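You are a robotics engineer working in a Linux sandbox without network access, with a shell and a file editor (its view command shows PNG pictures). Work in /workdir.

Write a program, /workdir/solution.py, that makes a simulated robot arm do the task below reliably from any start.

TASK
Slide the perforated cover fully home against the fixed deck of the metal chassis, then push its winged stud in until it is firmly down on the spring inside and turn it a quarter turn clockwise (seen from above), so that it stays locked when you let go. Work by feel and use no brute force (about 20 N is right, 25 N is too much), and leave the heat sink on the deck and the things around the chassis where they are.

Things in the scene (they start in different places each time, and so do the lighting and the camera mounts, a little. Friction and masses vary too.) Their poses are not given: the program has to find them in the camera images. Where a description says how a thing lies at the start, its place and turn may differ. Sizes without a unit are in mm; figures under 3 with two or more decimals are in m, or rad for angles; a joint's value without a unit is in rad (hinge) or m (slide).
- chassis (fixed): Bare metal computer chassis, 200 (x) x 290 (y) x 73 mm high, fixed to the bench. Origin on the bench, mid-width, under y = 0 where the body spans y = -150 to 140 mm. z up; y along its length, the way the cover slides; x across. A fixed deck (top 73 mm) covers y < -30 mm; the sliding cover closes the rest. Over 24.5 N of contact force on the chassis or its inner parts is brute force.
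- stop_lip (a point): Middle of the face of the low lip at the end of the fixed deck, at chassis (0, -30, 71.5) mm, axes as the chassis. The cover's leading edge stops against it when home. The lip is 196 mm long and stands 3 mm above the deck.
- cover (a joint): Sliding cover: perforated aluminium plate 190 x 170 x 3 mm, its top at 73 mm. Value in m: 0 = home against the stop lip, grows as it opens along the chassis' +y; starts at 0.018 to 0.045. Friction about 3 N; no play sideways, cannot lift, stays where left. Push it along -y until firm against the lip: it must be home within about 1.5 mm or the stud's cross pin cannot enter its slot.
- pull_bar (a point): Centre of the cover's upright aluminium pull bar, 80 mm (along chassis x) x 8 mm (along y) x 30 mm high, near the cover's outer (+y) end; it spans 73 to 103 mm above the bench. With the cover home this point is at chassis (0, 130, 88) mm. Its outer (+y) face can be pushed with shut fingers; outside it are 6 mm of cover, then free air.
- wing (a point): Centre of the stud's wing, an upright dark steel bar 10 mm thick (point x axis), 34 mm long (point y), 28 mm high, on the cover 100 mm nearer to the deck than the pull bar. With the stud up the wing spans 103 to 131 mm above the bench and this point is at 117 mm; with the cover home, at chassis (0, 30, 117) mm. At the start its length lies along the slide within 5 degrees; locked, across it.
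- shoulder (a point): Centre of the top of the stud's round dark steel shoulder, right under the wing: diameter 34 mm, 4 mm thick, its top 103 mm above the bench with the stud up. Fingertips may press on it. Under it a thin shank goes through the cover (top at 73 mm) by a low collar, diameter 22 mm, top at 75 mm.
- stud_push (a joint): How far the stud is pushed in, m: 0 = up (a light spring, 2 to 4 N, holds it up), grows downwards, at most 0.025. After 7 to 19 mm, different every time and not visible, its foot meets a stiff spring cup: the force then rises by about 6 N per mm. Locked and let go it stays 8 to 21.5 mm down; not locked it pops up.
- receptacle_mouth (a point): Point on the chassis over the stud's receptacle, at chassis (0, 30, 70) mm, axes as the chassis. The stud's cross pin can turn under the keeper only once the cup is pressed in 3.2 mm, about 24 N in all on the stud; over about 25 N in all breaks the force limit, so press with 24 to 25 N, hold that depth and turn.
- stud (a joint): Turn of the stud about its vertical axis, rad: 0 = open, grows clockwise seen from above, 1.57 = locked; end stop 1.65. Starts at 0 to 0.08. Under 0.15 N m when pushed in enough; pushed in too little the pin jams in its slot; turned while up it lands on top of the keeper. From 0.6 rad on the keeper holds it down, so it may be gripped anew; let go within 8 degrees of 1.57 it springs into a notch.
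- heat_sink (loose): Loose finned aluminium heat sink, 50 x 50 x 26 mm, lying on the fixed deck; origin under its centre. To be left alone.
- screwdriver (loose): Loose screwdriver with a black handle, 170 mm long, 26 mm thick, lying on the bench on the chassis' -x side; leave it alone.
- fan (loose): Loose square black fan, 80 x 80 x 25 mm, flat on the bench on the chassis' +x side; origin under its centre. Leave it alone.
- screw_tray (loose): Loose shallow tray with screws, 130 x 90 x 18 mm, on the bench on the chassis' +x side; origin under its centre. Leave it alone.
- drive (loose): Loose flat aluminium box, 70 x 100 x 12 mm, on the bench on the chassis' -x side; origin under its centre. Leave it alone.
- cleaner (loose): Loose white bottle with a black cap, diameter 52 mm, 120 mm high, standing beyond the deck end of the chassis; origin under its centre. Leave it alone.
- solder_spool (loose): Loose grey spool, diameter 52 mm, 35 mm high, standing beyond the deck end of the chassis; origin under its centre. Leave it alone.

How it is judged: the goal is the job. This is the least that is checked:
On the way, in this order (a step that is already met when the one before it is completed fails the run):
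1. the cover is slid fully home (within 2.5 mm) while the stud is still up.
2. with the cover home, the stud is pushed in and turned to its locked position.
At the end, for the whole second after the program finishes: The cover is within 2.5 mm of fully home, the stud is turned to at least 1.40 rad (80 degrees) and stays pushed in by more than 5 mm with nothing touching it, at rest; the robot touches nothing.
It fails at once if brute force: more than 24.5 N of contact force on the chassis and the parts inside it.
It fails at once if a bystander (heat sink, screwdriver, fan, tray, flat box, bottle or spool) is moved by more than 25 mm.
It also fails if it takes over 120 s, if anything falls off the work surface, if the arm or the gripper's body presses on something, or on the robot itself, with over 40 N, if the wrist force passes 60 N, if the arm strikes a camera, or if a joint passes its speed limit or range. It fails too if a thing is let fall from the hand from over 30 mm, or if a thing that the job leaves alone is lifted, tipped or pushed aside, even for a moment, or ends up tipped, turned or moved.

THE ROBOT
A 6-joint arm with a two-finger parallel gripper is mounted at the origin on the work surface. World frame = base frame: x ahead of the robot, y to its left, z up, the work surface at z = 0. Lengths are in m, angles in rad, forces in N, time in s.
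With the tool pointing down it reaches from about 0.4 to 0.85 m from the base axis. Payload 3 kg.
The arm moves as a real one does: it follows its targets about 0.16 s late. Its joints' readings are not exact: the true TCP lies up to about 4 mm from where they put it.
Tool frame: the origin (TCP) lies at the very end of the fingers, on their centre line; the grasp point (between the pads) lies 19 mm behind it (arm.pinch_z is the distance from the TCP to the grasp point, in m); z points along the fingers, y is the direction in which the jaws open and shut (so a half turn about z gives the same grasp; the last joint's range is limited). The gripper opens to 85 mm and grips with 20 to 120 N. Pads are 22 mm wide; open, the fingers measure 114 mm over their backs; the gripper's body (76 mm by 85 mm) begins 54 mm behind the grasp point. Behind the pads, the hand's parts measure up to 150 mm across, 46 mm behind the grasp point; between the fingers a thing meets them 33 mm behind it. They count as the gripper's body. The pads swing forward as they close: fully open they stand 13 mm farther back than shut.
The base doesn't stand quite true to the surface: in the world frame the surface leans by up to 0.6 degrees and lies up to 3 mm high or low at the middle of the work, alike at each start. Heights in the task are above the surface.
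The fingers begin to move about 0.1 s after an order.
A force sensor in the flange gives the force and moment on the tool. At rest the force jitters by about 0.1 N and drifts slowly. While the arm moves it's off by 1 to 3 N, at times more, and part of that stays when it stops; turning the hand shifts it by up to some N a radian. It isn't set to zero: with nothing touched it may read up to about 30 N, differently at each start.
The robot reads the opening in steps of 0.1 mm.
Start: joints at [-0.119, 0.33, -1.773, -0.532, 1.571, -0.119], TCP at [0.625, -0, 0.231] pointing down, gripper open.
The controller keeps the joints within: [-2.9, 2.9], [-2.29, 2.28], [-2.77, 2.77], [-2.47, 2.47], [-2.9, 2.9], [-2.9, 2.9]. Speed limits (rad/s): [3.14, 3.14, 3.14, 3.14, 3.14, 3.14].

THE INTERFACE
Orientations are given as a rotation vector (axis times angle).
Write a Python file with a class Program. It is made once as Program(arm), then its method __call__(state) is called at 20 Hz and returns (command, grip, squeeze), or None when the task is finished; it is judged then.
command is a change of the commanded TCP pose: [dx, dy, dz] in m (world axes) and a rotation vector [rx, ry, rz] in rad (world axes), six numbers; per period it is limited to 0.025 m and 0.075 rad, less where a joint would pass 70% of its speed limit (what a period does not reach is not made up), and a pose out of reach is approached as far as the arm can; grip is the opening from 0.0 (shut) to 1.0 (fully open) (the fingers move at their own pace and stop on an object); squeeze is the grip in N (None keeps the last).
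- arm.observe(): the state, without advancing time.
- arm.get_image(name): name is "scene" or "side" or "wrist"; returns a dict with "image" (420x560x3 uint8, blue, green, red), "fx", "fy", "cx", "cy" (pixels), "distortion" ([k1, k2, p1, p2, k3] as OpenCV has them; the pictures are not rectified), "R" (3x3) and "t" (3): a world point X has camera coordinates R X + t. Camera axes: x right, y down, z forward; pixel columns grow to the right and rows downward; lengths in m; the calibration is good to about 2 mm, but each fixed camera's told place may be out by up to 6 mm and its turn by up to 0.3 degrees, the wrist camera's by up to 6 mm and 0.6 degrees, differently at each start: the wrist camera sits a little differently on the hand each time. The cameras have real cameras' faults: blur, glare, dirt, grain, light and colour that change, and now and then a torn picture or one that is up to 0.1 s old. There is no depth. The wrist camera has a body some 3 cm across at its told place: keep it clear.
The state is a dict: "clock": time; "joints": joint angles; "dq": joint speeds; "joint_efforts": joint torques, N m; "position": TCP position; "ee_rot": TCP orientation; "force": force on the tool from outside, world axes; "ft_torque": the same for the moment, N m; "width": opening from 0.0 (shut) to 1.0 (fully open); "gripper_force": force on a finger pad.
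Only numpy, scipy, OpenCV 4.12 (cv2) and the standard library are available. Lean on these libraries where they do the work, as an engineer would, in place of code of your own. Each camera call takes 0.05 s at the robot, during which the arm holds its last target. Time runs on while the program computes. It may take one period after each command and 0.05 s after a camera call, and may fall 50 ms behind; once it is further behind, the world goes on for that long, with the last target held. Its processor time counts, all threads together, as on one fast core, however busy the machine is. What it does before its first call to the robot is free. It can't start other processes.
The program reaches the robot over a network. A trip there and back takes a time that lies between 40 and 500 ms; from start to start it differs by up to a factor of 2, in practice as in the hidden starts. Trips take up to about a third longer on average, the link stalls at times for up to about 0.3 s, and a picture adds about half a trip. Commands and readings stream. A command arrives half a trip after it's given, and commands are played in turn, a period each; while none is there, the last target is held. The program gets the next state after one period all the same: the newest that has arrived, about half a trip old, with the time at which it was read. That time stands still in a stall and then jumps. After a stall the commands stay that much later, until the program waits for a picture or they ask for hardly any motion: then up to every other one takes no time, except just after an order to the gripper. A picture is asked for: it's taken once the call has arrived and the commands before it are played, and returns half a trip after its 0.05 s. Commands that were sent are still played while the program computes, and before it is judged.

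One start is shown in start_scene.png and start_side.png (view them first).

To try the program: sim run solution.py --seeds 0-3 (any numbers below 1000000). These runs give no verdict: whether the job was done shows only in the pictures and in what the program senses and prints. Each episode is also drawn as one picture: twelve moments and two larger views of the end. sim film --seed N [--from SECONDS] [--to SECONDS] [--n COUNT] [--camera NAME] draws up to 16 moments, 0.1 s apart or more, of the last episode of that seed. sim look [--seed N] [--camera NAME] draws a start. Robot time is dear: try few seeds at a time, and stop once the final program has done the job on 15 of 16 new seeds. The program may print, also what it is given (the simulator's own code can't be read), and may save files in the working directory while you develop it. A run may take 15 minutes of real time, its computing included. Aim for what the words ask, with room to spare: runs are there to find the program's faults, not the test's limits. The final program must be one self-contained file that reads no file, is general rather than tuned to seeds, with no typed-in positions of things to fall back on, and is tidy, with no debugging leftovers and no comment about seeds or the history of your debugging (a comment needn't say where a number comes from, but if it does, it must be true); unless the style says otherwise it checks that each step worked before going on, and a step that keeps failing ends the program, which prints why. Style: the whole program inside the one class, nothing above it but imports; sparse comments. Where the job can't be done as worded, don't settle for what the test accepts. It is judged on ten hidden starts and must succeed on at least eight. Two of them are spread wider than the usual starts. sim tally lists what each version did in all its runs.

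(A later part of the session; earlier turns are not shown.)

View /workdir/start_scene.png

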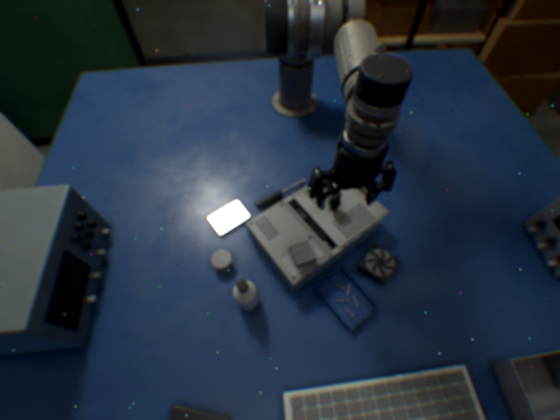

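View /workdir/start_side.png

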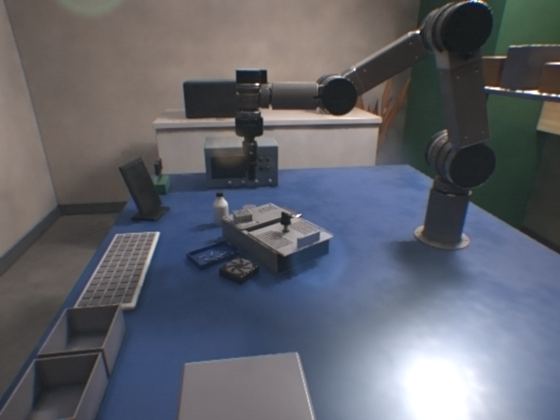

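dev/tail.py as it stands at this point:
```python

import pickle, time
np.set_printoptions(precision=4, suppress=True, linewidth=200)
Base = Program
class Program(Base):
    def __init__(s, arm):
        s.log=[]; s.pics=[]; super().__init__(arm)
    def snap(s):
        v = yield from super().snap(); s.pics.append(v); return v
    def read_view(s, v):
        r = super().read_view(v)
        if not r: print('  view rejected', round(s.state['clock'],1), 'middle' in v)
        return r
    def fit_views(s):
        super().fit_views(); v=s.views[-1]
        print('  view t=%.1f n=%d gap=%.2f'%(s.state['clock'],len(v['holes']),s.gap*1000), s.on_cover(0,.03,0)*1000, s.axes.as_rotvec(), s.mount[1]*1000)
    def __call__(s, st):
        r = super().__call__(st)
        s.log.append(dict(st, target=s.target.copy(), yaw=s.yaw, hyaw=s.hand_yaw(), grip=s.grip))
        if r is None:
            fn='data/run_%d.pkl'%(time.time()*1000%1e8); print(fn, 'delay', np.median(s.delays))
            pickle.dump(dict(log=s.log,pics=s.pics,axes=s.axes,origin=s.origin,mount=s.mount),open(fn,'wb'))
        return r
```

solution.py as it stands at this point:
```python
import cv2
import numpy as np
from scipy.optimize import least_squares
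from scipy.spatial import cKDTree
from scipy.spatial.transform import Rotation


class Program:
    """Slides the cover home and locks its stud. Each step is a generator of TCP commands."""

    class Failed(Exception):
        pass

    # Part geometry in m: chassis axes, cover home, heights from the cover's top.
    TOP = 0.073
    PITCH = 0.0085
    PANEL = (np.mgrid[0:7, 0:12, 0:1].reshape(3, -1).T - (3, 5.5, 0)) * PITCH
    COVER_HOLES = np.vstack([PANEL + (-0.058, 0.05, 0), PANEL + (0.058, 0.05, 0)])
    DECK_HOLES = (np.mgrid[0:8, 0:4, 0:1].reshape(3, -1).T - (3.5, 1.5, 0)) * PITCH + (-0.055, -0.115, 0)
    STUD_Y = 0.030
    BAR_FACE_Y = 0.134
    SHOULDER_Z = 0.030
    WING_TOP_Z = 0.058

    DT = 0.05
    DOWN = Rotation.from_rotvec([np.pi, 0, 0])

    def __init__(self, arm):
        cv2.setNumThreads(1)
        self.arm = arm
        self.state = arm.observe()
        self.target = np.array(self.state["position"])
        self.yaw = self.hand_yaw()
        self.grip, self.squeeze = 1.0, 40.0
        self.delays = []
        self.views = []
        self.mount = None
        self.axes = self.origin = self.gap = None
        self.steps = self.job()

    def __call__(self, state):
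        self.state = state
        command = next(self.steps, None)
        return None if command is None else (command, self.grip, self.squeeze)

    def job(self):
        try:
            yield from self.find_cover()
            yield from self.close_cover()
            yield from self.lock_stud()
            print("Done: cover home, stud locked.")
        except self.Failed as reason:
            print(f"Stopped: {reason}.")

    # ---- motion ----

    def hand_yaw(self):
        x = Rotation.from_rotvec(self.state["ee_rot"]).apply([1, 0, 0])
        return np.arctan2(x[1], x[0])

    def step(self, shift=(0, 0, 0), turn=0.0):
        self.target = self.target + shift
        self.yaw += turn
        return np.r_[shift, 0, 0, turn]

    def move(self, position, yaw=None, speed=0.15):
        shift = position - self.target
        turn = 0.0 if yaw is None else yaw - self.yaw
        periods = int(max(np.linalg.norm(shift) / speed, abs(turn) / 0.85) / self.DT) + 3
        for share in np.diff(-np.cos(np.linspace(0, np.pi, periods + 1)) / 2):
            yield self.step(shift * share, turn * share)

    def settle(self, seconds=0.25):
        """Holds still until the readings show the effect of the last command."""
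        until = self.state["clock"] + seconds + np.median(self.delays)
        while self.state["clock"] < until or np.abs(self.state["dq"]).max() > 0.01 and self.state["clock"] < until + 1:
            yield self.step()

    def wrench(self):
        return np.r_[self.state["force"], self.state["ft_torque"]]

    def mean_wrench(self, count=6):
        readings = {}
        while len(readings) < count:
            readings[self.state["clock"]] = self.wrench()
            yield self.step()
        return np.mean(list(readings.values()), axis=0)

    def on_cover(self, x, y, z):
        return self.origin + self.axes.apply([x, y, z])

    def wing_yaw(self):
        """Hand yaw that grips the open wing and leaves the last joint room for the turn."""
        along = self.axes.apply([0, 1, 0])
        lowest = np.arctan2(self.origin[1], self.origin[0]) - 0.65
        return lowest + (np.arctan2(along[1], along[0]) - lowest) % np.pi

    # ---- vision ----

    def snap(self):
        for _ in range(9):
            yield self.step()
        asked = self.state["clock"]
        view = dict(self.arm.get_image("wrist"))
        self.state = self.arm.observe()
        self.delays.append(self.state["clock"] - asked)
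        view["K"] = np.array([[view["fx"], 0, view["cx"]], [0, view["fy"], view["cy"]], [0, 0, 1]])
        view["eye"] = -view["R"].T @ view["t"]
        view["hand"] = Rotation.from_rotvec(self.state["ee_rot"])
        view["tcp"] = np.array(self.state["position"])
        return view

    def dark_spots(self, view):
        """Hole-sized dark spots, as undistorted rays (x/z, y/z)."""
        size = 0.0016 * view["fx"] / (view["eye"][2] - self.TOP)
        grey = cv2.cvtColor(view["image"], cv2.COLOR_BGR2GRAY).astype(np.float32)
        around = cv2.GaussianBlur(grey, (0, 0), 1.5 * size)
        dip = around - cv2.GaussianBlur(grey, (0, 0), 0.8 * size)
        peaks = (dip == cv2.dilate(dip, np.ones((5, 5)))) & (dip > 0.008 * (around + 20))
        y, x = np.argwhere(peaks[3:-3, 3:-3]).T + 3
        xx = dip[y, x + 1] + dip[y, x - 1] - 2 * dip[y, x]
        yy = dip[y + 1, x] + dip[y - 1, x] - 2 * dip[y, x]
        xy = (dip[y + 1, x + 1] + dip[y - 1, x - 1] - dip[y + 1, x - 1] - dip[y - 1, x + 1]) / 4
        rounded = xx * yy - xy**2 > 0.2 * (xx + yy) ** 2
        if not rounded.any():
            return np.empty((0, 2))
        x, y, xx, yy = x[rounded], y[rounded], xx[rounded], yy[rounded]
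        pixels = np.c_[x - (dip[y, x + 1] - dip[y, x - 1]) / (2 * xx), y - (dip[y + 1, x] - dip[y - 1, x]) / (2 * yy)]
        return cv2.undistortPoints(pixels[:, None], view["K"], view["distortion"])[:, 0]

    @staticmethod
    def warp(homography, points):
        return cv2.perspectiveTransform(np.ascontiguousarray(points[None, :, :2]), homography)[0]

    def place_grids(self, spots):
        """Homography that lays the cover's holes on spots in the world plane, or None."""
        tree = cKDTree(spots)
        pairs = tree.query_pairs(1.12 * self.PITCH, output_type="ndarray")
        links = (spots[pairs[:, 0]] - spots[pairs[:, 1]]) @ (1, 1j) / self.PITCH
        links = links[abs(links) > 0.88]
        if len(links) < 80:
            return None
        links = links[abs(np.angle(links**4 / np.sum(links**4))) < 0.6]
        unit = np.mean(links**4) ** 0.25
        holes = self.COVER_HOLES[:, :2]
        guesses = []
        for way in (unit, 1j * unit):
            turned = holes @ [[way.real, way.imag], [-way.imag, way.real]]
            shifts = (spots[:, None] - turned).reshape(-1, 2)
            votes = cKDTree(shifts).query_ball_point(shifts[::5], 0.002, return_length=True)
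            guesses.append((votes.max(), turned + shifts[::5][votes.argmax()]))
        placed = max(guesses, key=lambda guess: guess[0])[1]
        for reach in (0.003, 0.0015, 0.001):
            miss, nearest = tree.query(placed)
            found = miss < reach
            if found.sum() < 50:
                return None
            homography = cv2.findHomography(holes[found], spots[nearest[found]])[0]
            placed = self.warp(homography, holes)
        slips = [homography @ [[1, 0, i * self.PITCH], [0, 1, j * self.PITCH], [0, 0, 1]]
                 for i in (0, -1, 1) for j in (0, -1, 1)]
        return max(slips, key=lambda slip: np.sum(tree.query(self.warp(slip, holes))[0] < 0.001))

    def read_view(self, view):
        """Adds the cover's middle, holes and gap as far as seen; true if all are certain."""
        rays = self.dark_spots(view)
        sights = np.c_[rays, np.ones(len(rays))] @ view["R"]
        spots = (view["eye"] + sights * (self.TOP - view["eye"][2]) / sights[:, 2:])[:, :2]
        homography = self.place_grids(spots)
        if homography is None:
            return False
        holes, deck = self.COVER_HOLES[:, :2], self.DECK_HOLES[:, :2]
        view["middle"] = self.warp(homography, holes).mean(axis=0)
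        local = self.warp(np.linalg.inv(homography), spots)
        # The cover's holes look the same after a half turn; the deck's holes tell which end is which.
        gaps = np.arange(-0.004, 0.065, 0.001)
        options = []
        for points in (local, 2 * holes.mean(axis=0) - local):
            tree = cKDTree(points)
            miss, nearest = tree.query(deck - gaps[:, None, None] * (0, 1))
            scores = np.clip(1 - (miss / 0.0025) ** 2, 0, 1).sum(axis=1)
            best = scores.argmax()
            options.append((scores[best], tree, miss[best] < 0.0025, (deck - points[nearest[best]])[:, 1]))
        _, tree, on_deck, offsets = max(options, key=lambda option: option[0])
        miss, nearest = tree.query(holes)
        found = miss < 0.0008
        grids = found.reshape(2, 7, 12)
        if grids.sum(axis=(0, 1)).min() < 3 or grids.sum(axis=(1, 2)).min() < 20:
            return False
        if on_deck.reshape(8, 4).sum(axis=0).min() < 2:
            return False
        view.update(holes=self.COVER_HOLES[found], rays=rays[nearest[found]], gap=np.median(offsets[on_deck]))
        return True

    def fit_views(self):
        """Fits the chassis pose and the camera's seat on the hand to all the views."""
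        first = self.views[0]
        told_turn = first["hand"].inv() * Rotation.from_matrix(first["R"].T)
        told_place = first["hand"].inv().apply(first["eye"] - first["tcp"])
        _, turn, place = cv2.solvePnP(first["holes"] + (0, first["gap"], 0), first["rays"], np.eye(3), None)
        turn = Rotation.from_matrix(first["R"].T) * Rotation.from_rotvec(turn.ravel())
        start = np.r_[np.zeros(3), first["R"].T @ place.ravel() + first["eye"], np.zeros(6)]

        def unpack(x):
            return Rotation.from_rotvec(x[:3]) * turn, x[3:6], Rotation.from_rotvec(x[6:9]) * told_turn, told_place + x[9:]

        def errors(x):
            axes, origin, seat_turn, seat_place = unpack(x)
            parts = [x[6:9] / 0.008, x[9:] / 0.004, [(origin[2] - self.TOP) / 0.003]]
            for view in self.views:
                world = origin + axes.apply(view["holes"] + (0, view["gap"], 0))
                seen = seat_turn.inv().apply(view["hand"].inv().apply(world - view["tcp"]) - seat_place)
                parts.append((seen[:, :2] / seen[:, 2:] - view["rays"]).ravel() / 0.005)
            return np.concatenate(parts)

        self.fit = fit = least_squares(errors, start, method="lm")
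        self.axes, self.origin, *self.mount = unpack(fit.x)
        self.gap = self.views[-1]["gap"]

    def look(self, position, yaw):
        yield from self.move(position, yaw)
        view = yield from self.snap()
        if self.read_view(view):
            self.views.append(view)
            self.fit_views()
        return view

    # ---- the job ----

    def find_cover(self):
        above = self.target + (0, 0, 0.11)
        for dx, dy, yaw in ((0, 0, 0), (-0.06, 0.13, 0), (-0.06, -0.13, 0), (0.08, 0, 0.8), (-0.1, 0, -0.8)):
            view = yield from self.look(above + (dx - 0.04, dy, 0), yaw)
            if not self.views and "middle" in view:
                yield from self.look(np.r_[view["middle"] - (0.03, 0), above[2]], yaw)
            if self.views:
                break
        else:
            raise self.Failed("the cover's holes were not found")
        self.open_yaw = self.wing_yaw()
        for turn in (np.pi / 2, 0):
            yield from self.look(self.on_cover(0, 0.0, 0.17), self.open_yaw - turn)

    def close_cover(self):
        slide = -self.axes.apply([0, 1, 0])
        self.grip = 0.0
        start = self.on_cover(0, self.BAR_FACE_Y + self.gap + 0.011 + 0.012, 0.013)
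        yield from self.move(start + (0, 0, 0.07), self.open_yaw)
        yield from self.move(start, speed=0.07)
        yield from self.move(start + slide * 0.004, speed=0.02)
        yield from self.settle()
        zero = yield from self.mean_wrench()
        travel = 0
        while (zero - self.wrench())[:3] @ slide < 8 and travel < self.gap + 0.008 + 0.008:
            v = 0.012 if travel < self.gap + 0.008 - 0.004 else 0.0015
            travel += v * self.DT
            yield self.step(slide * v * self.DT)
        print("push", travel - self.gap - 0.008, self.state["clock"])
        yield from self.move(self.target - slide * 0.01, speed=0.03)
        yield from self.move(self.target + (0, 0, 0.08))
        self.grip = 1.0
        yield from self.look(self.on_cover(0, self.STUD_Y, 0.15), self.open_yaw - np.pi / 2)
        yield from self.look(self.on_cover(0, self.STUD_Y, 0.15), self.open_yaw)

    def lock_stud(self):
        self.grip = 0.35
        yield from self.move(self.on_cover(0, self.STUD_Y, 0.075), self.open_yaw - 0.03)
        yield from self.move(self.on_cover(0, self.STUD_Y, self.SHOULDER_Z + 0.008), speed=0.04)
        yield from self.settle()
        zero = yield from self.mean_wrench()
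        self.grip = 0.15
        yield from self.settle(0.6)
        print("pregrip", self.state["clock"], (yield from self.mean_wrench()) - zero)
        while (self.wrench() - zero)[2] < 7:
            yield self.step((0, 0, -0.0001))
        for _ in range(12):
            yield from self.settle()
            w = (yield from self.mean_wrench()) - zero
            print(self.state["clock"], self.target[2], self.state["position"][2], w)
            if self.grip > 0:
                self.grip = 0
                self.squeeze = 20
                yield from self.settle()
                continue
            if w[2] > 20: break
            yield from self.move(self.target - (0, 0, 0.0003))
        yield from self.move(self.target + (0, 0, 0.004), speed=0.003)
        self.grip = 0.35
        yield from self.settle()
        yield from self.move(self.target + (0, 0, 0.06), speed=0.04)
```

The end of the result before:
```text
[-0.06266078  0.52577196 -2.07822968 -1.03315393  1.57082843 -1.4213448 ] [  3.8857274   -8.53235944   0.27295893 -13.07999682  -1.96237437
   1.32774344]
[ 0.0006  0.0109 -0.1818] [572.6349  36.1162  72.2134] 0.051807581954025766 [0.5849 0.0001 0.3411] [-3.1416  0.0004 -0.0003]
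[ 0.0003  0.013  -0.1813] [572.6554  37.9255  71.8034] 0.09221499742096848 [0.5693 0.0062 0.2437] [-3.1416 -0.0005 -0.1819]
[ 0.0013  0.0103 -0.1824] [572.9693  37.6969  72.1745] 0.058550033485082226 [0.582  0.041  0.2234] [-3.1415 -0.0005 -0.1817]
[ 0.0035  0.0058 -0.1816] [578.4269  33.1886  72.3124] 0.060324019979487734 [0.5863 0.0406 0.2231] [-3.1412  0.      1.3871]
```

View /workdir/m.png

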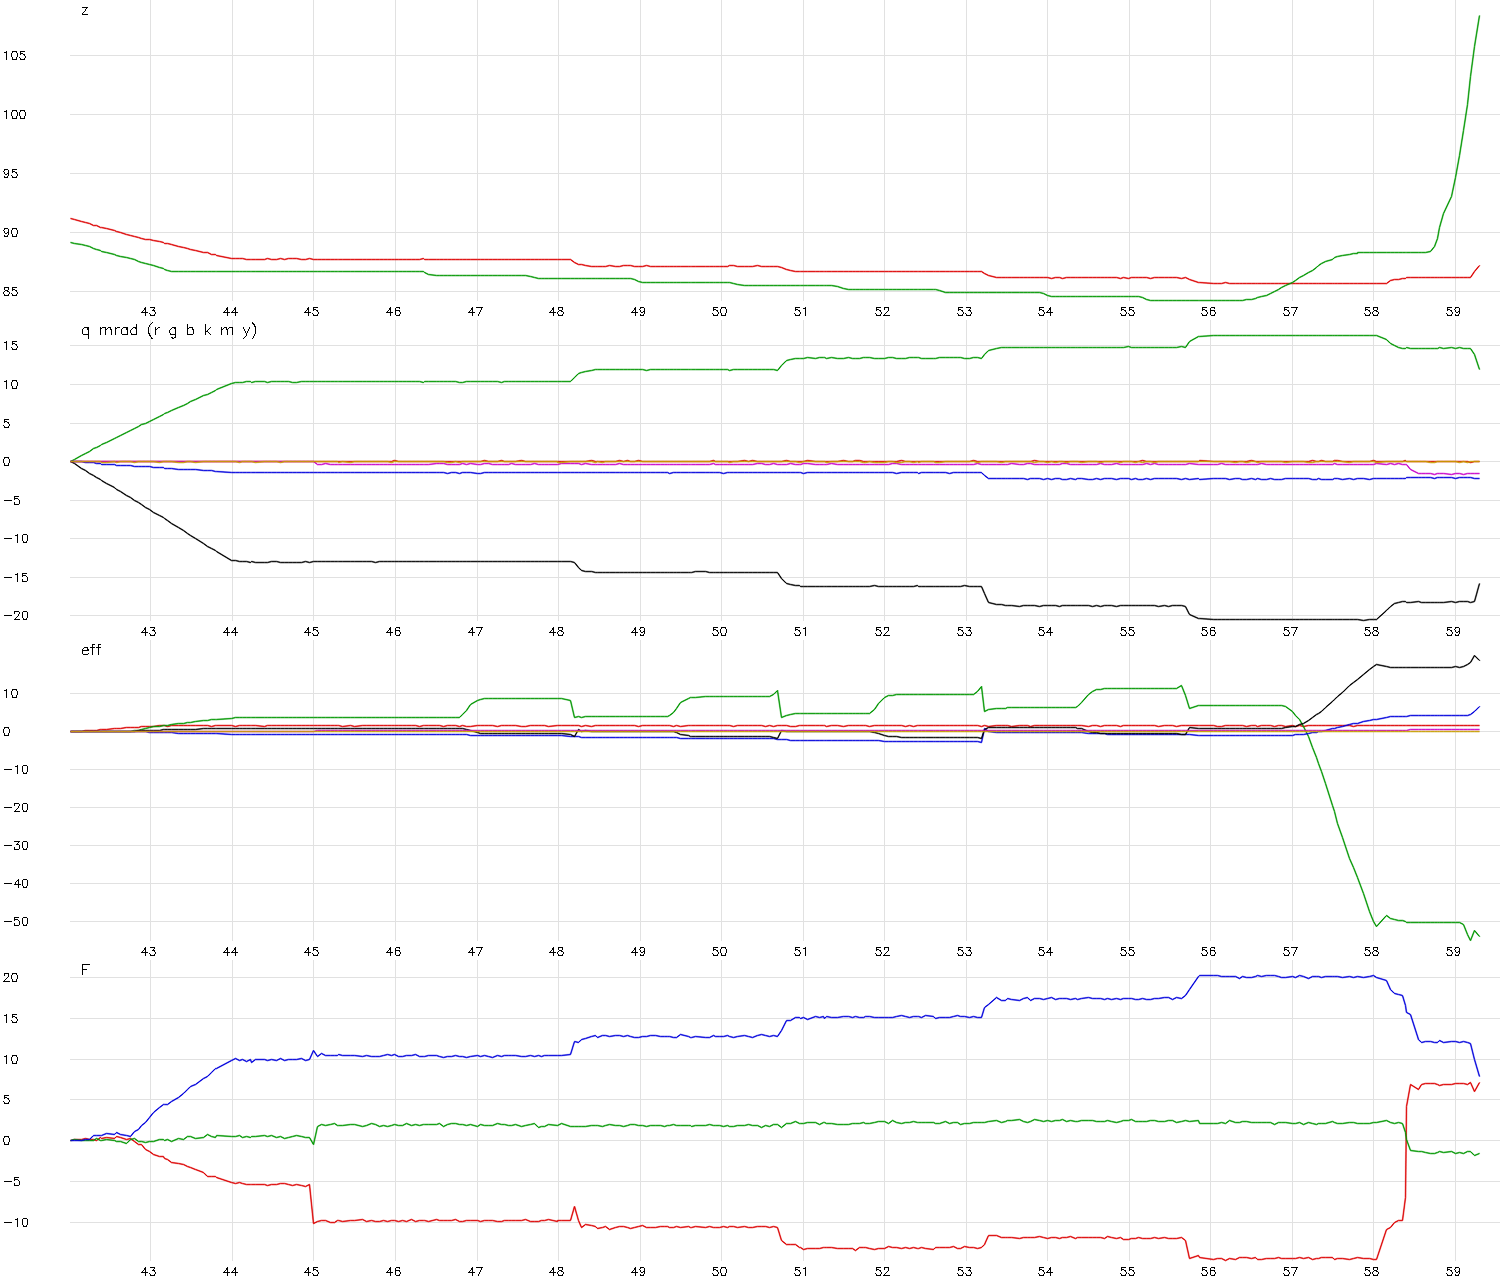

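```bash
cd /workdir; python3 - <<'E'
s=open('solution.py').read()
a=s.index('    def dark_spots'); b=s.index('    def read_view')
vision=s[a:b]
head='''import cv2
import numpy as np
from scipy.spatial import cKDTree
from scipy.spatial.transform import Rotation


class Program:
    """Slides the cover home and locks its stud. Each step is a generator of TCP commands."""

    class Failed(Exception):
        pass

    # Part geometry in m: chassis axes, cover home, heights from the cover's top.
    TOP = 0.073
    PITCH = 0.0085
    PANEL = (np.mgrid[0:7, 0:12, 0:1].reshape(3, -1).T - (3, 5.5, 0)) * PITCH
    COVER_HOLES = np.vstack([PANEL + (-0.058, 0.05, 0), PANEL + (0.058, 0.05, 0)])
    DECK_HOLES = (np.mgrid[0:8, 0:4].reshape(2, -1).T - (3.5, 1.5)) * PITCH + (-0.055, -0.115)
    STUD_Y = 0.030
    BAR_FACE_Y = 0.134
    SHOULDER_Z = 0.030
    CLEAR_Z = 0.080
    HALF_PAD = 0.011

    DT = 0.05
    QUARTER = np.pi / 2

    def __init__(self, arm):
        cv2.setNumThreads(1)
        self.arm = arm
        self.state = arm.observe()
        self.target = np.array(self.state["position"])
        self.yaw = self.hand_yaw()
        self.up = np.array([0.0, 0.0, 1.0])
        self.grip, self.squeeze = 1.0, 20.0
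        self.delays = []
        self.seat = None
        self.axes = self.origin = self.gap = self.open_yaw = None
        self.steps = self.job()

    def __call__(self, state):
        self.state = state
        command = next(self.steps, None)
        return None if command is None else (command, self.grip, self.squeeze)

    def job(self):
        try:
            yield from self.find_cover()
            yield from self.calibrate_camera()
            yield from self.close_cover()
            yield from self.lock_stud()
            print("Done: cover home, stud locked.")
        except self.Failed as reason:
            print(f"Stopped: {reason}.")

    # Motion

    def hand_yaw(self):
        x = Rotation.from_rotvec(self.state["ee_rot"]).apply([1, 0, 0])
        return np.arctan2(x[1], x[0])

    def on_chassis(self, y, z):
        return self.origin + self.axes.apply([0, y, z])

    def step(self, shift=(0, 0, 0), turn=0.0):
        self.target = self.target + shift
        self.yaw += turn
        return np.r_[shift, self.up * turn]

    def move(self, position, yaw=None, speed=0.15):
        shift = position - self.target
        turn = 0.0 if yaw is None else yaw - self.yaw
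        periods = int(max(np.linalg.norm(shift) / speed, abs(turn) / 0.85) / self.DT) + 3
        for share in np.diff(-np.cos(np.linspace(0, np.pi, periods + 1)) / 2):
            yield self.step(shift * share, turn * share)

    def settle(self, seconds=0.25):
        """Holds still until the readings show the effect of the last command."""
        until = self.state["clock"] + seconds + np.median(self.delays)
        while self.state["clock"] < until + (1.0 if np.abs(self.state["dq"]).max() > 0.01 else 0.0):
            yield self.step()

    def wrench(self):
        return np.r_[self.state["force"], self.state["ft_torque"]]

    def rest_wrench(self):
        yield from self.settle()
        readings = {}
        while len(readings) < 6:
            readings[self.state["clock"]] = self.wrench()
            yield self.step()
        return np.mean(list(readings.values()), axis=0)

    def advance(self, direction, distance, speed, lead, force, zero):
        """Moves from rest until resisted by `force` (true) or for `distance` (false).

        The target never runs more than `lead` ahead of the arm, which bounds the force on a slow link.
        """
        start, sent = np.array(self.state["position"]), 0.0
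        until = self.state["clock"] + 3 * distance / speed + 2
        while sent < distance and self.state["clock"] < until:
            if (zero - self.wrench())[:3] @ direction > force:
                return True
            room = (self.state["position"] - start) @ direction + lead - sent
            stride = np.clip(room, 0, speed * self.DT)
            sent += stride
            yield self.step(direction * stride)
        return False

    # Vision

    def snap(self):
        for _ in range(16):
            yield self.step()
        asked = self.state["clock"]
        view = dict(self.arm.get_image("wrist"))
        self.state = self.arm.observe()
        self.delays.append(self.state["clock"] - asked)
        view["K"] = np.array([[view["fx"], 0, view["cx"]], [0, view["fy"], view["cy"]], [0, 0, 1]])
        view["eye"] = -view["R"].T @ view["t"]
        view["hand"] = Rotation.from_rotvec(self.state["ee_rot"])
        view["tcp"] = np.array(self.state["position"])
        if self.seat is None:
            self.seat = Rotation.from_matrix(view["R"]) * view["hand"], view["R"] @ view["tcp"] + view["t"]
        return view

'''
tail='''    def match_deck(self, points):
        """Score of the deck's holes among points in cover axes, and the cover's gap (None if unsure)."""
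        gaps = np.arange(-0.004, 0.065, 0.001)
        miss, nearest = cKDTree(points).query(self.DECK_HOLES - gaps[:, None, None] * (0, 1))
        scores = np.clip(1 - (miss / 0.0025) ** 2, 0, 1).sum(axis=1)
        best = scores.argmax()
        found = miss[best] < 0.002
        if scores[best] < 12 or found.reshape(8, 4).sum(axis=0).min() < 2:
            return 0.0, None
        return scores[best], np.median((self.DECK_HOLES - points[nearest[best]])[found, 1])

    def read_view(self, view):
        """Adds what the view shows: the cover's rough "middle", its "pose" in the camera, its "gap"."""
        rays = self.dark_spots(view)
        sights = np.c_[rays, np.ones(len(rays))] @ view["R"]
        spots = (view["eye"] + sights * (self.TOP - view["eye"][2]) / sights[:, 2:])[:, :2]
        homography = self.place_grids(spots)
        if homography is None:
            return
        holes = self.COVER_HOLES[:, :2]
        placed = self.warp(homography, holes)
        view["middle"] = placed.mean(axis=0)
        local = self.warp(np.linalg.inv(homography), spots)
        # The cover's holes look the same after a half turn; the deck's holes tell which end is which.
        flipped = 2 * holes.mean(axis=0) - local
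        if self.axes is None:
            local = max(local, flipped, key=lambda points: self.match_deck(points)[0])
        elif (placed[1] - placed[0]) @ self.axes.apply([0, 1, 0])[:2] < 0:
            local = flipped
        miss, nearest = cKDTree(local).query(holes)
        found = miss < 0.0006
        grids = found.reshape(2, 7, 12)
        if grids.sum(axis=(0, 1)).min() < 3 or grids.sum(axis=(1, 2)).min() < 20:
            return
        _, turn, place = cv2.solvePnP(self.COVER_HOLES[found], rays[nearest[found]], np.eye(3), None)
        view["pose"] = Rotation.from_rotvec(turn.ravel()), place.ravel()
        gap = self.match_deck(local)[1]
        if gap is not None:
            view["gap"] = gap

    def locate(self, view):
        """Updates the chassis pose from a view."""
        (turn, place), (hand, tcp) = view["pose"], self.seat
        camera = view["hand"] * hand.inv()
        self.gap = view.get("gap", self.gap)
        self.axes = camera * turn
        self.origin = view["tcp"] + camera.apply(place - tcp) - self.axes.apply([0, self.gap, 0])

    def look(self, position, yaw, speed=0.15):
        yield from self.move(position, yaw, speed)
        view = yield from self.snap()
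        self.read_view(view)
        if "gap" in view or "pose" in view and self.gap is not None:
            self.locate(view)
        return view

    def find_cover(self):
        above = self.target + (-0.04, 0, 0.11)
        for dx, dy, yaw in ((0, 0, 0), (-0.03, 0.13, 0), (-0.03, -0.13, 0), (0.1, 0, 0.8), (-0.06, 0, -0.8)):
            view = yield from self.look(above + (dx, dy, 0), yaw)
            if "middle" in view:
                for turn in (0, self.QUARTER):
                    if self.axes is None:
                        yield from self.look(np.r_[view["middle"], above[2] - 0.05], turn)
            if self.axes is not None:
                # Of the two yaws that grip the open wing, take one that leaves the last joint room to turn.
                along = self.axes.apply([0, 1, 0])
                lowest = np.arctan2(self.origin[1], self.origin[0]) - 0.65
                self.open_yaw = lowest + (np.arctan2(along[1], along[0]) - lowest) % np.pi
                return
        raise self.Failed("the cover was not found")

    def calibrate_camera(self):
        """Finds the hand's axis in the camera by turning about it, then stands it square to the cover."""
        for y, z in ((0.03, 0.15), (0.06, 0.19), (0.04, 0.11)):
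            position = self.on_chassis(y + self.gap, z)
            first = yield from self.look(position, self.open_yaw - self.QUARTER)
            second = yield from self.look(position, self.open_yaw)
            if "pose" not in first or "pose" not in second:
                continue
            hand, tcp = self.seat
            swing = second["pose"][0] * first["pose"][0].inv()
            axis = swing.as_rotvec() / swing.magnitude()
            drift = swing.apply(tcp - first["pose"][1]) + second["pose"][1] - tcp
            offset = np.linalg.lstsq(np.eye(3) - swing.as_matrix(), drift, rcond=0.01)[0]
            lean = np.cross(hand.apply([0, 0, 1]), axis)
            if np.linalg.norm(offset) < 0.016 and np.linalg.norm(lean) < 0.03:
                self.seat = Rotation.from_rotvec(lean) * hand, tcp + offset
                self.locate(second)
                normal = self.axes.apply([0, 0, 1])
                yield np.r_[0, 0, 0, np.cross(self.up, normal)]
                self.up = normal
                return
        raise self.Failed("the wrist camera could not be calibrated on the cover")

    def measure_gap(self):
        for y, z, turn in ((self.STUD_Y, 0.15, 0), (0.02, 0.2, 0), (0, 0.17, self.QUARTER), (0, 0.22, 0.8)):
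            if "gap" in (yield from self.look(self.on_chassis(y, z), self.open_yaw - turn)):
                return self.gap
        raise self.Failed("the cover's gap could not be seen")

    # Cover

    def close_cover(self):
        for _ in range(3):
            yield from self.push_cover()
            if (yield from self.measure_gap()) < 0.001:
                return
        raise self.Failed(f"the cover stays {self.gap * 1000:.1f} mm open")

    def push_cover(self):
        inwards = self.axes.apply([0, -1, 0])
        home = self.BAR_FACE_Y + self.HALF_PAD
        travel = self.gap + 0.010
        self.grip = 0.0
        yield from self.move(self.on_chassis(home + travel, self.CLEAR_Z), self.open_yaw)
        yield from self.move(self.on_chassis(home + travel, 0.013), speed=0.07)
        zero = yield from self.rest_wrench()
        yield from self.advance(inwards, travel - 0.004, 0.012, 0.008, 10, zero)
        yield from self.settle()
        yield from self.advance(inwards, 0.010, 0.0012, 0.001, 8, zero)
        yield from self.settle()
        yield from self.move(self.target - inwards * 0.01, speed=0.02)
        yield from self.move(self.target + self.up * self.CLEAR_Z)
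        self.grip = 1.0

    # Stud

    def straddle_wing(self):
        """Centres the loose fingers on the wing, just above the shoulder."""
        self.grip = 0.3
        yaw, height = self.open_yaw - 0.03, self.SHOULDER_Z + 0.012
        yield from self.move(self.on_chassis(self.STUD_Y + self.gap, self.CLEAR_Z), yaw)
        yield from self.look(self.on_chassis(self.STUD_Y + self.gap, height), yaw, speed=0.04)
        miss = self.on_chassis(self.STUD_Y + self.gap, self.SHOULDER_Z + 0.007) - self.state["position"]
        yield from self.move(self.target + miss, speed=0.02)
        self.grip = 0.16
'''
open('solution.py','w').write(head+vision+tail)
E
cat > dev/tail.py <<'E'

import pickle, time
np.set_printoptions(precision=3, suppress=True, linewidth=200)
Base = Program
class Program(Base):
    def __init__(s, arm):
        s.log=[]; s.pics=[]; super().__init__(arm)
    def read_view(s, v):
        super().read_view(v); s.pics.append(v)
        if 'pose' not in v: print('  view rejected', round(s.state['clock'],1), 'middle' in v)
    def locate(s, v):
        super().locate(v)
        print('  view t=%.1f gap=%.2f'%(s.state['clock'],v.get('gap',np.nan)*1000), s.on_chassis(.03+s.gap,0)*1000, s.axes.as_rotvec(), 'tcp', (s.axes.inv().apply(v['tcp']-s.on_chassis(.03+s.gap,0)))*1000)
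    def __call__(s, st):
        r = super().__call__(st)
        s.log.append(dict(st, target=s.target.copy(), yaw=s.yaw, hyaw=s.hand_yaw(), grip=s.grip))
        if r is None:
            fn='data/run_%d.pkl'%(time.time()*1000%1e8); print(fn, 'delay', np.median(s.delays))
            pickle.dump(dict(log=s.log,pics=s.pics,axes=s.axes,origin=s.origin),open(fn,'wb'))
        return r
E
cat > dev/exp1.py <<'E'
    def rep(s,zero):
        w=(yield from s.rest_wrench())-zero
        print('t %.1f'%s.state['clock'],'tgt',s.target*1000,'pos',s.state['position']*1000,w,'gf %.2f'%s.state['gripper_force'])
        yield from s.look(s.target,s.yaw)
        return w
    def lock_stud(s):
        yield from s.straddle_wing()
        zero=yield from s.rest_wrench()
        yield from s.rep(zero)
        yield from s.move(s.target-s.up*.010,speed=.01)
        yield from s.rep(zero)
        s.grip=0
        yield from s.settle()
        yield from s.rep(zero)
        yield from s.advance(-s.up,.025,.002,.0015,5,zero)
        w=yield from s.rep(zero)
        q=s.state['joints'][0]; rad=np.array([np.cos(q),np.sin(q),0])
        d=max((14-w[2])/4000,.0007)
        yield from s.move(s.target-(s.up+.25*rad)*d+np.r_[w[:2],0]/12000,speed=.002)
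        w=yield from s.rep(zero)
        while (s.wrench()-zero)[5]<.13 and s.open_yaw-s.yaw<.5: yield s.step(turn=-.002)
        print('jam at',s.open_yaw-s.yaw)
        w=yield from s.rep(zero)
        while (s.wrench()-zero)[2]<22.5: yield s.step(-(s.up+.25*rad)*.000025)
        w=yield from s.rep(zero)
        while (s.wrench()-zero)[5]<.3 and s.open_yaw-s.yaw<1.57: yield s.step(turn=-.004 if s.open_yaw-s.yaw<.4 else -.02)
        w=yield from s.rep(zero)
        s.grip=.16
        yield from s.move(s.target+s.up*.012,speed=.005)
        w=yield from s.rep(zero)
        s.grip=.3
        yield from s.move(s.target+s.up*.06,speed=.05)
E
cat solution.py dev/tail.py dev/exp1.py > dev/e.py; sim run dev/e.py --seeds 3-4
```

```text
seed 3: ran (86.11 s, 0.11 s of it while the program computed)
  peaks (forces smoothed over 0.04 s; joint_speed as a share of its limit): {'wrist_N': 23.41, 'joint_speed': 0.39}
  printed:
      view t=2.1 gap=37.63 [534.881  12.74   76.208] [0.014 0.01  0.412] tcp [ 39.071 -27.566 265.831]
      view t=4.3 gap=37.57 [535.192  12.533  75.735] [0.012 0.012 0.412] tcp [ -0.454  -0.097 151.1  ]
      view t=7.6 gap=nan [535.52   11.234  75.843] [0.001 0.013 0.412] tcp [ -0.725  -0.441 150.91 ]
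      view t=7.6 gap=nan [536.001  12.07   75.844] [0.006 0.007 0.412] tcp [ -0.418  -0.406 150.911]
      view t=23.7 gap=-0.29 [550.753 -22.836  75.462] [0.006 0.007 0.412] tcp [  0.613   0.129 150.695]
      view t=26.9 gap=nan [550.751 -22.993  75.114] [0.006 0.007 0.412] tcp [ 0.089 -0.46  42.963]
    t 29.4 tgt [550.782 -22.61  111.501] pos [550.984 -22.823 112.078] [-0.085  0.128  0.054  0.002  0.004 -0.005] gf 0.00
      view t=30.9 gap=nan [550.718 -22.98   75.074] [0.006 0.007 0.412] tcp [ 0.102  0.305 36.993]
    t 33.2 tgt [550.703 -22.564 101.501] pos [550.946 -22.856 102.133] [-0.001  0.466  1.569  0.012 -0.079 -0.01 ] gf 0.66
      view t=34.6 gap=nan [550.733 -23.     75.036] [0.007 0.007 0.412] tcp [ 0.188  0.45  27.061]
    t 36.4 tgt [550.703 -22.564 101.501] pos [550.964 -22.456 102.078] [ 0.676 -0.966  1.447 -0.329 -0.177 -0.008] gf 26.05
      view t=37.8 gap=nan [550.737 -22.985  75.052] [0.007 0.007 0.412] tcp [ 0.311  0.628 27.065]
    t 44.8 tgt [550.609 -22.511  89.702] pos [550.989 -22.571  90.502] [-2.449  3.539  8.343  0.625  0.514  0.01 ] gf 27.37
      view t=46.2 gap=nan [550.711 -23.028  74.962] [0.008 0.007 0.412] tcp [ 0.348  0.454 15.549]
    t 48.2 tgt [550.045 -22.148  88.288] pos [550.906 -22.549  89.649] [-1.427  3.212 11.887  0.614  0.347  0.004] gf 27.86
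      view t=49.6 gap=nan [550.69  -23.003  74.925] [0.008 0.007 0.412] tcp [ 0.308  0.489 14.714]
    jam at 0.5000000000000009
    t 62.5 tgt [550.045 -22.148  88.288] pos [550.766 -22.494  89.157] [ 7.681  2.914  5.969  0.378 -1.477  0.05 ] gf 27.08
      view t=64.0 gap=nan [550.627 -22.926  74.969] [0.004 0.008 0.411] tcp [ 0.168  0.408 14.163]
    t 71.3 tgt [549.251 -21.996  85.163] pos [551.026 -22.535  87.332] [-1.086  5.543 23.294  0.996  0.506  0.013] gf 30.07
      view t=72.7 gap=nan [550.614 -22.938  74.945] [0.005 0.008 0.412] tcp [ 0.425  0.3   12.36 ]
    t 76.5 tgt [549.251 -21.996  85.163] pos [551.211 -22.629  87.511] [ 4.3    1.516 22.23   0.092 -0.482  0.029] gf 30.00
      view rejected 78.0 True
    t 81.5 tgt [549.347 -22.05   97.162] pos [549.518 -22.541  97.721] [ 1.041  1.173 -0.45   0.016 -0.005  0.007] gf 0.00
      view rejected 82.9 True
    Done: cover home, stud locked.
    data/run_14030679.pkl delay 0.4916499999999999
seed 4: ran (87.06 s, 0.23 s of it while the program computed)
  peaks (forces smoothed over 0.04 s; joint_speed as a share of its limit): {'wrist_N': 23.65, 'joint_speed': 0.4}
  printed:
      view t=2.1 gap=41.49 [634.354 -58.976  67.33 ] [ 0.004  0.015 -0.687] tcp [-79.681  13.852 272.783]
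      view t=4.6 gap=40.90 [633.964 -60.483  67.12 ] [ 0.006  0.012 -0.687] tcp [ -0.176   2.002 150.811]
      view t=8.0 gap=nan [633.34  -60.186  67.249] [-0.002  0.013 -0.687] tcp [  0.749   1.027 150.706]
      view t=8.0 gap=nan [633.524 -60.641  67.235] [ 0.002  0.009 -0.686] tcp [  0.774   1.976 150.708]
      view t=25.0 gap=-0.13 [606.52  -92.29   67.291] [ 0.001  0.009 -0.687] tcp [  1.098   0.728 150.553]
      view t=28.1 gap=nan [606.401 -92.922  66.843] [ 0.006  0.003 -0.687] tcp [ 0.353  0.392 43.016]
    t 30.7 tgt [606.303 -92.506 103.274] pos [606.441 -93.199 103.862] [-0.003 -0.044 -0.072 -0.002  0.     0.001] gf 0.00
      view t=32.2 gap=nan [606.508 -92.36   66.888] [ 0.006  0.004 -0.686] tcp [ 0.294 -0.556 36.983]
    t 34.5 tgt [606.228 -92.462  93.275] pos [606.494 -92.533  93.892] [ 0.231 -2.342  2.074 -0.305  0.017  0.013] gf 0.95
      view t=35.9 gap=nan [606.492 -92.348  66.851] [ 0.006  0.005 -0.686] tcp [-0.084 -0.039 27.014]
    t 37.9 tgt [606.228 -92.462  93.275] pos [606.48  -92.577  93.863] [ 3.942 -2.361  1.836 -0.316 -0.751  0.02 ] gf 26.41
      view t=39.3 gap=nan [606.506 -92.348  66.833] [ 0.007  0.004 -0.686] tcp [-0.048  0.002 27.059]
    t 45.9 tgt [606.147 -92.415  82.575] pos [606.526 -92.522  83.427] [-0.161 -1.544  8.61  -0.197  0.095 -0.004] gf 27.52
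      view t=47.3 gap=nan [606.512 -92.385  66.858] [ 0.005  0.007 -0.686] tcp [-0.036 -0.073 16.549]
    t 49.2 tgt [605.799 -92.446  81.228] pos [606.547 -92.535  82.563] [-0.754 -1.54  12.667 -0.18   0.307  0.004] gf 27.84
      view t=50.6 gap=nan [606.542 -92.37   66.896] [ 0.005  0.007 -0.686] tcp [-0.027 -0.092 15.646]
    jam at 0.5000000000000003
    t 63.5 tgt [605.799 -92.446  81.228] pos [606.368 -92.437  82.035] [ 0.046 -0.513  7.501  0.028 -0.286  0.069] gf 26.95
      view t=65.0 gap=nan [606.532 -92.263  67.039] [ 0.002  0.008 -0.686] tcp [-0.11  -0.213 15.068]
    t 72.2 tgt [605.048 -92.229  78.203] pos [606.456 -92.466  80.316] [-4.791  0.88  23.484  0.356  0.93   0.039] gf 30.04
      view t=73.6 gap=nan [606.502 -92.257  66.986] [ 0.001  0.009 -0.687] tcp [-0.044 -0.184 13.304]
    t 77.5 tgt [605.048 -92.229  78.203] pos [606.523 -92.274  80.345] [-5.399  4.824 22.857  0.523  0.659  0.094] gf 31.27
      view rejected 79.0 True
    t 82.6 tgt [605.138 -92.282  90.202] pos [605.416 -92.031  90.75 ] [-2.698  2.709 -0.136  0.042  0.051  0.082] gf 0.00
      view rejected 84.1 True
    Done: cover home, stud locked.
    data/run_14033105.pkl delay 0.5374500000000002
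seed 3 drawn, picture: /workdir/pics/film_5_3.png
seed 4 drawn, picture: /workdir/pics/film_5_4.png
2 run
```

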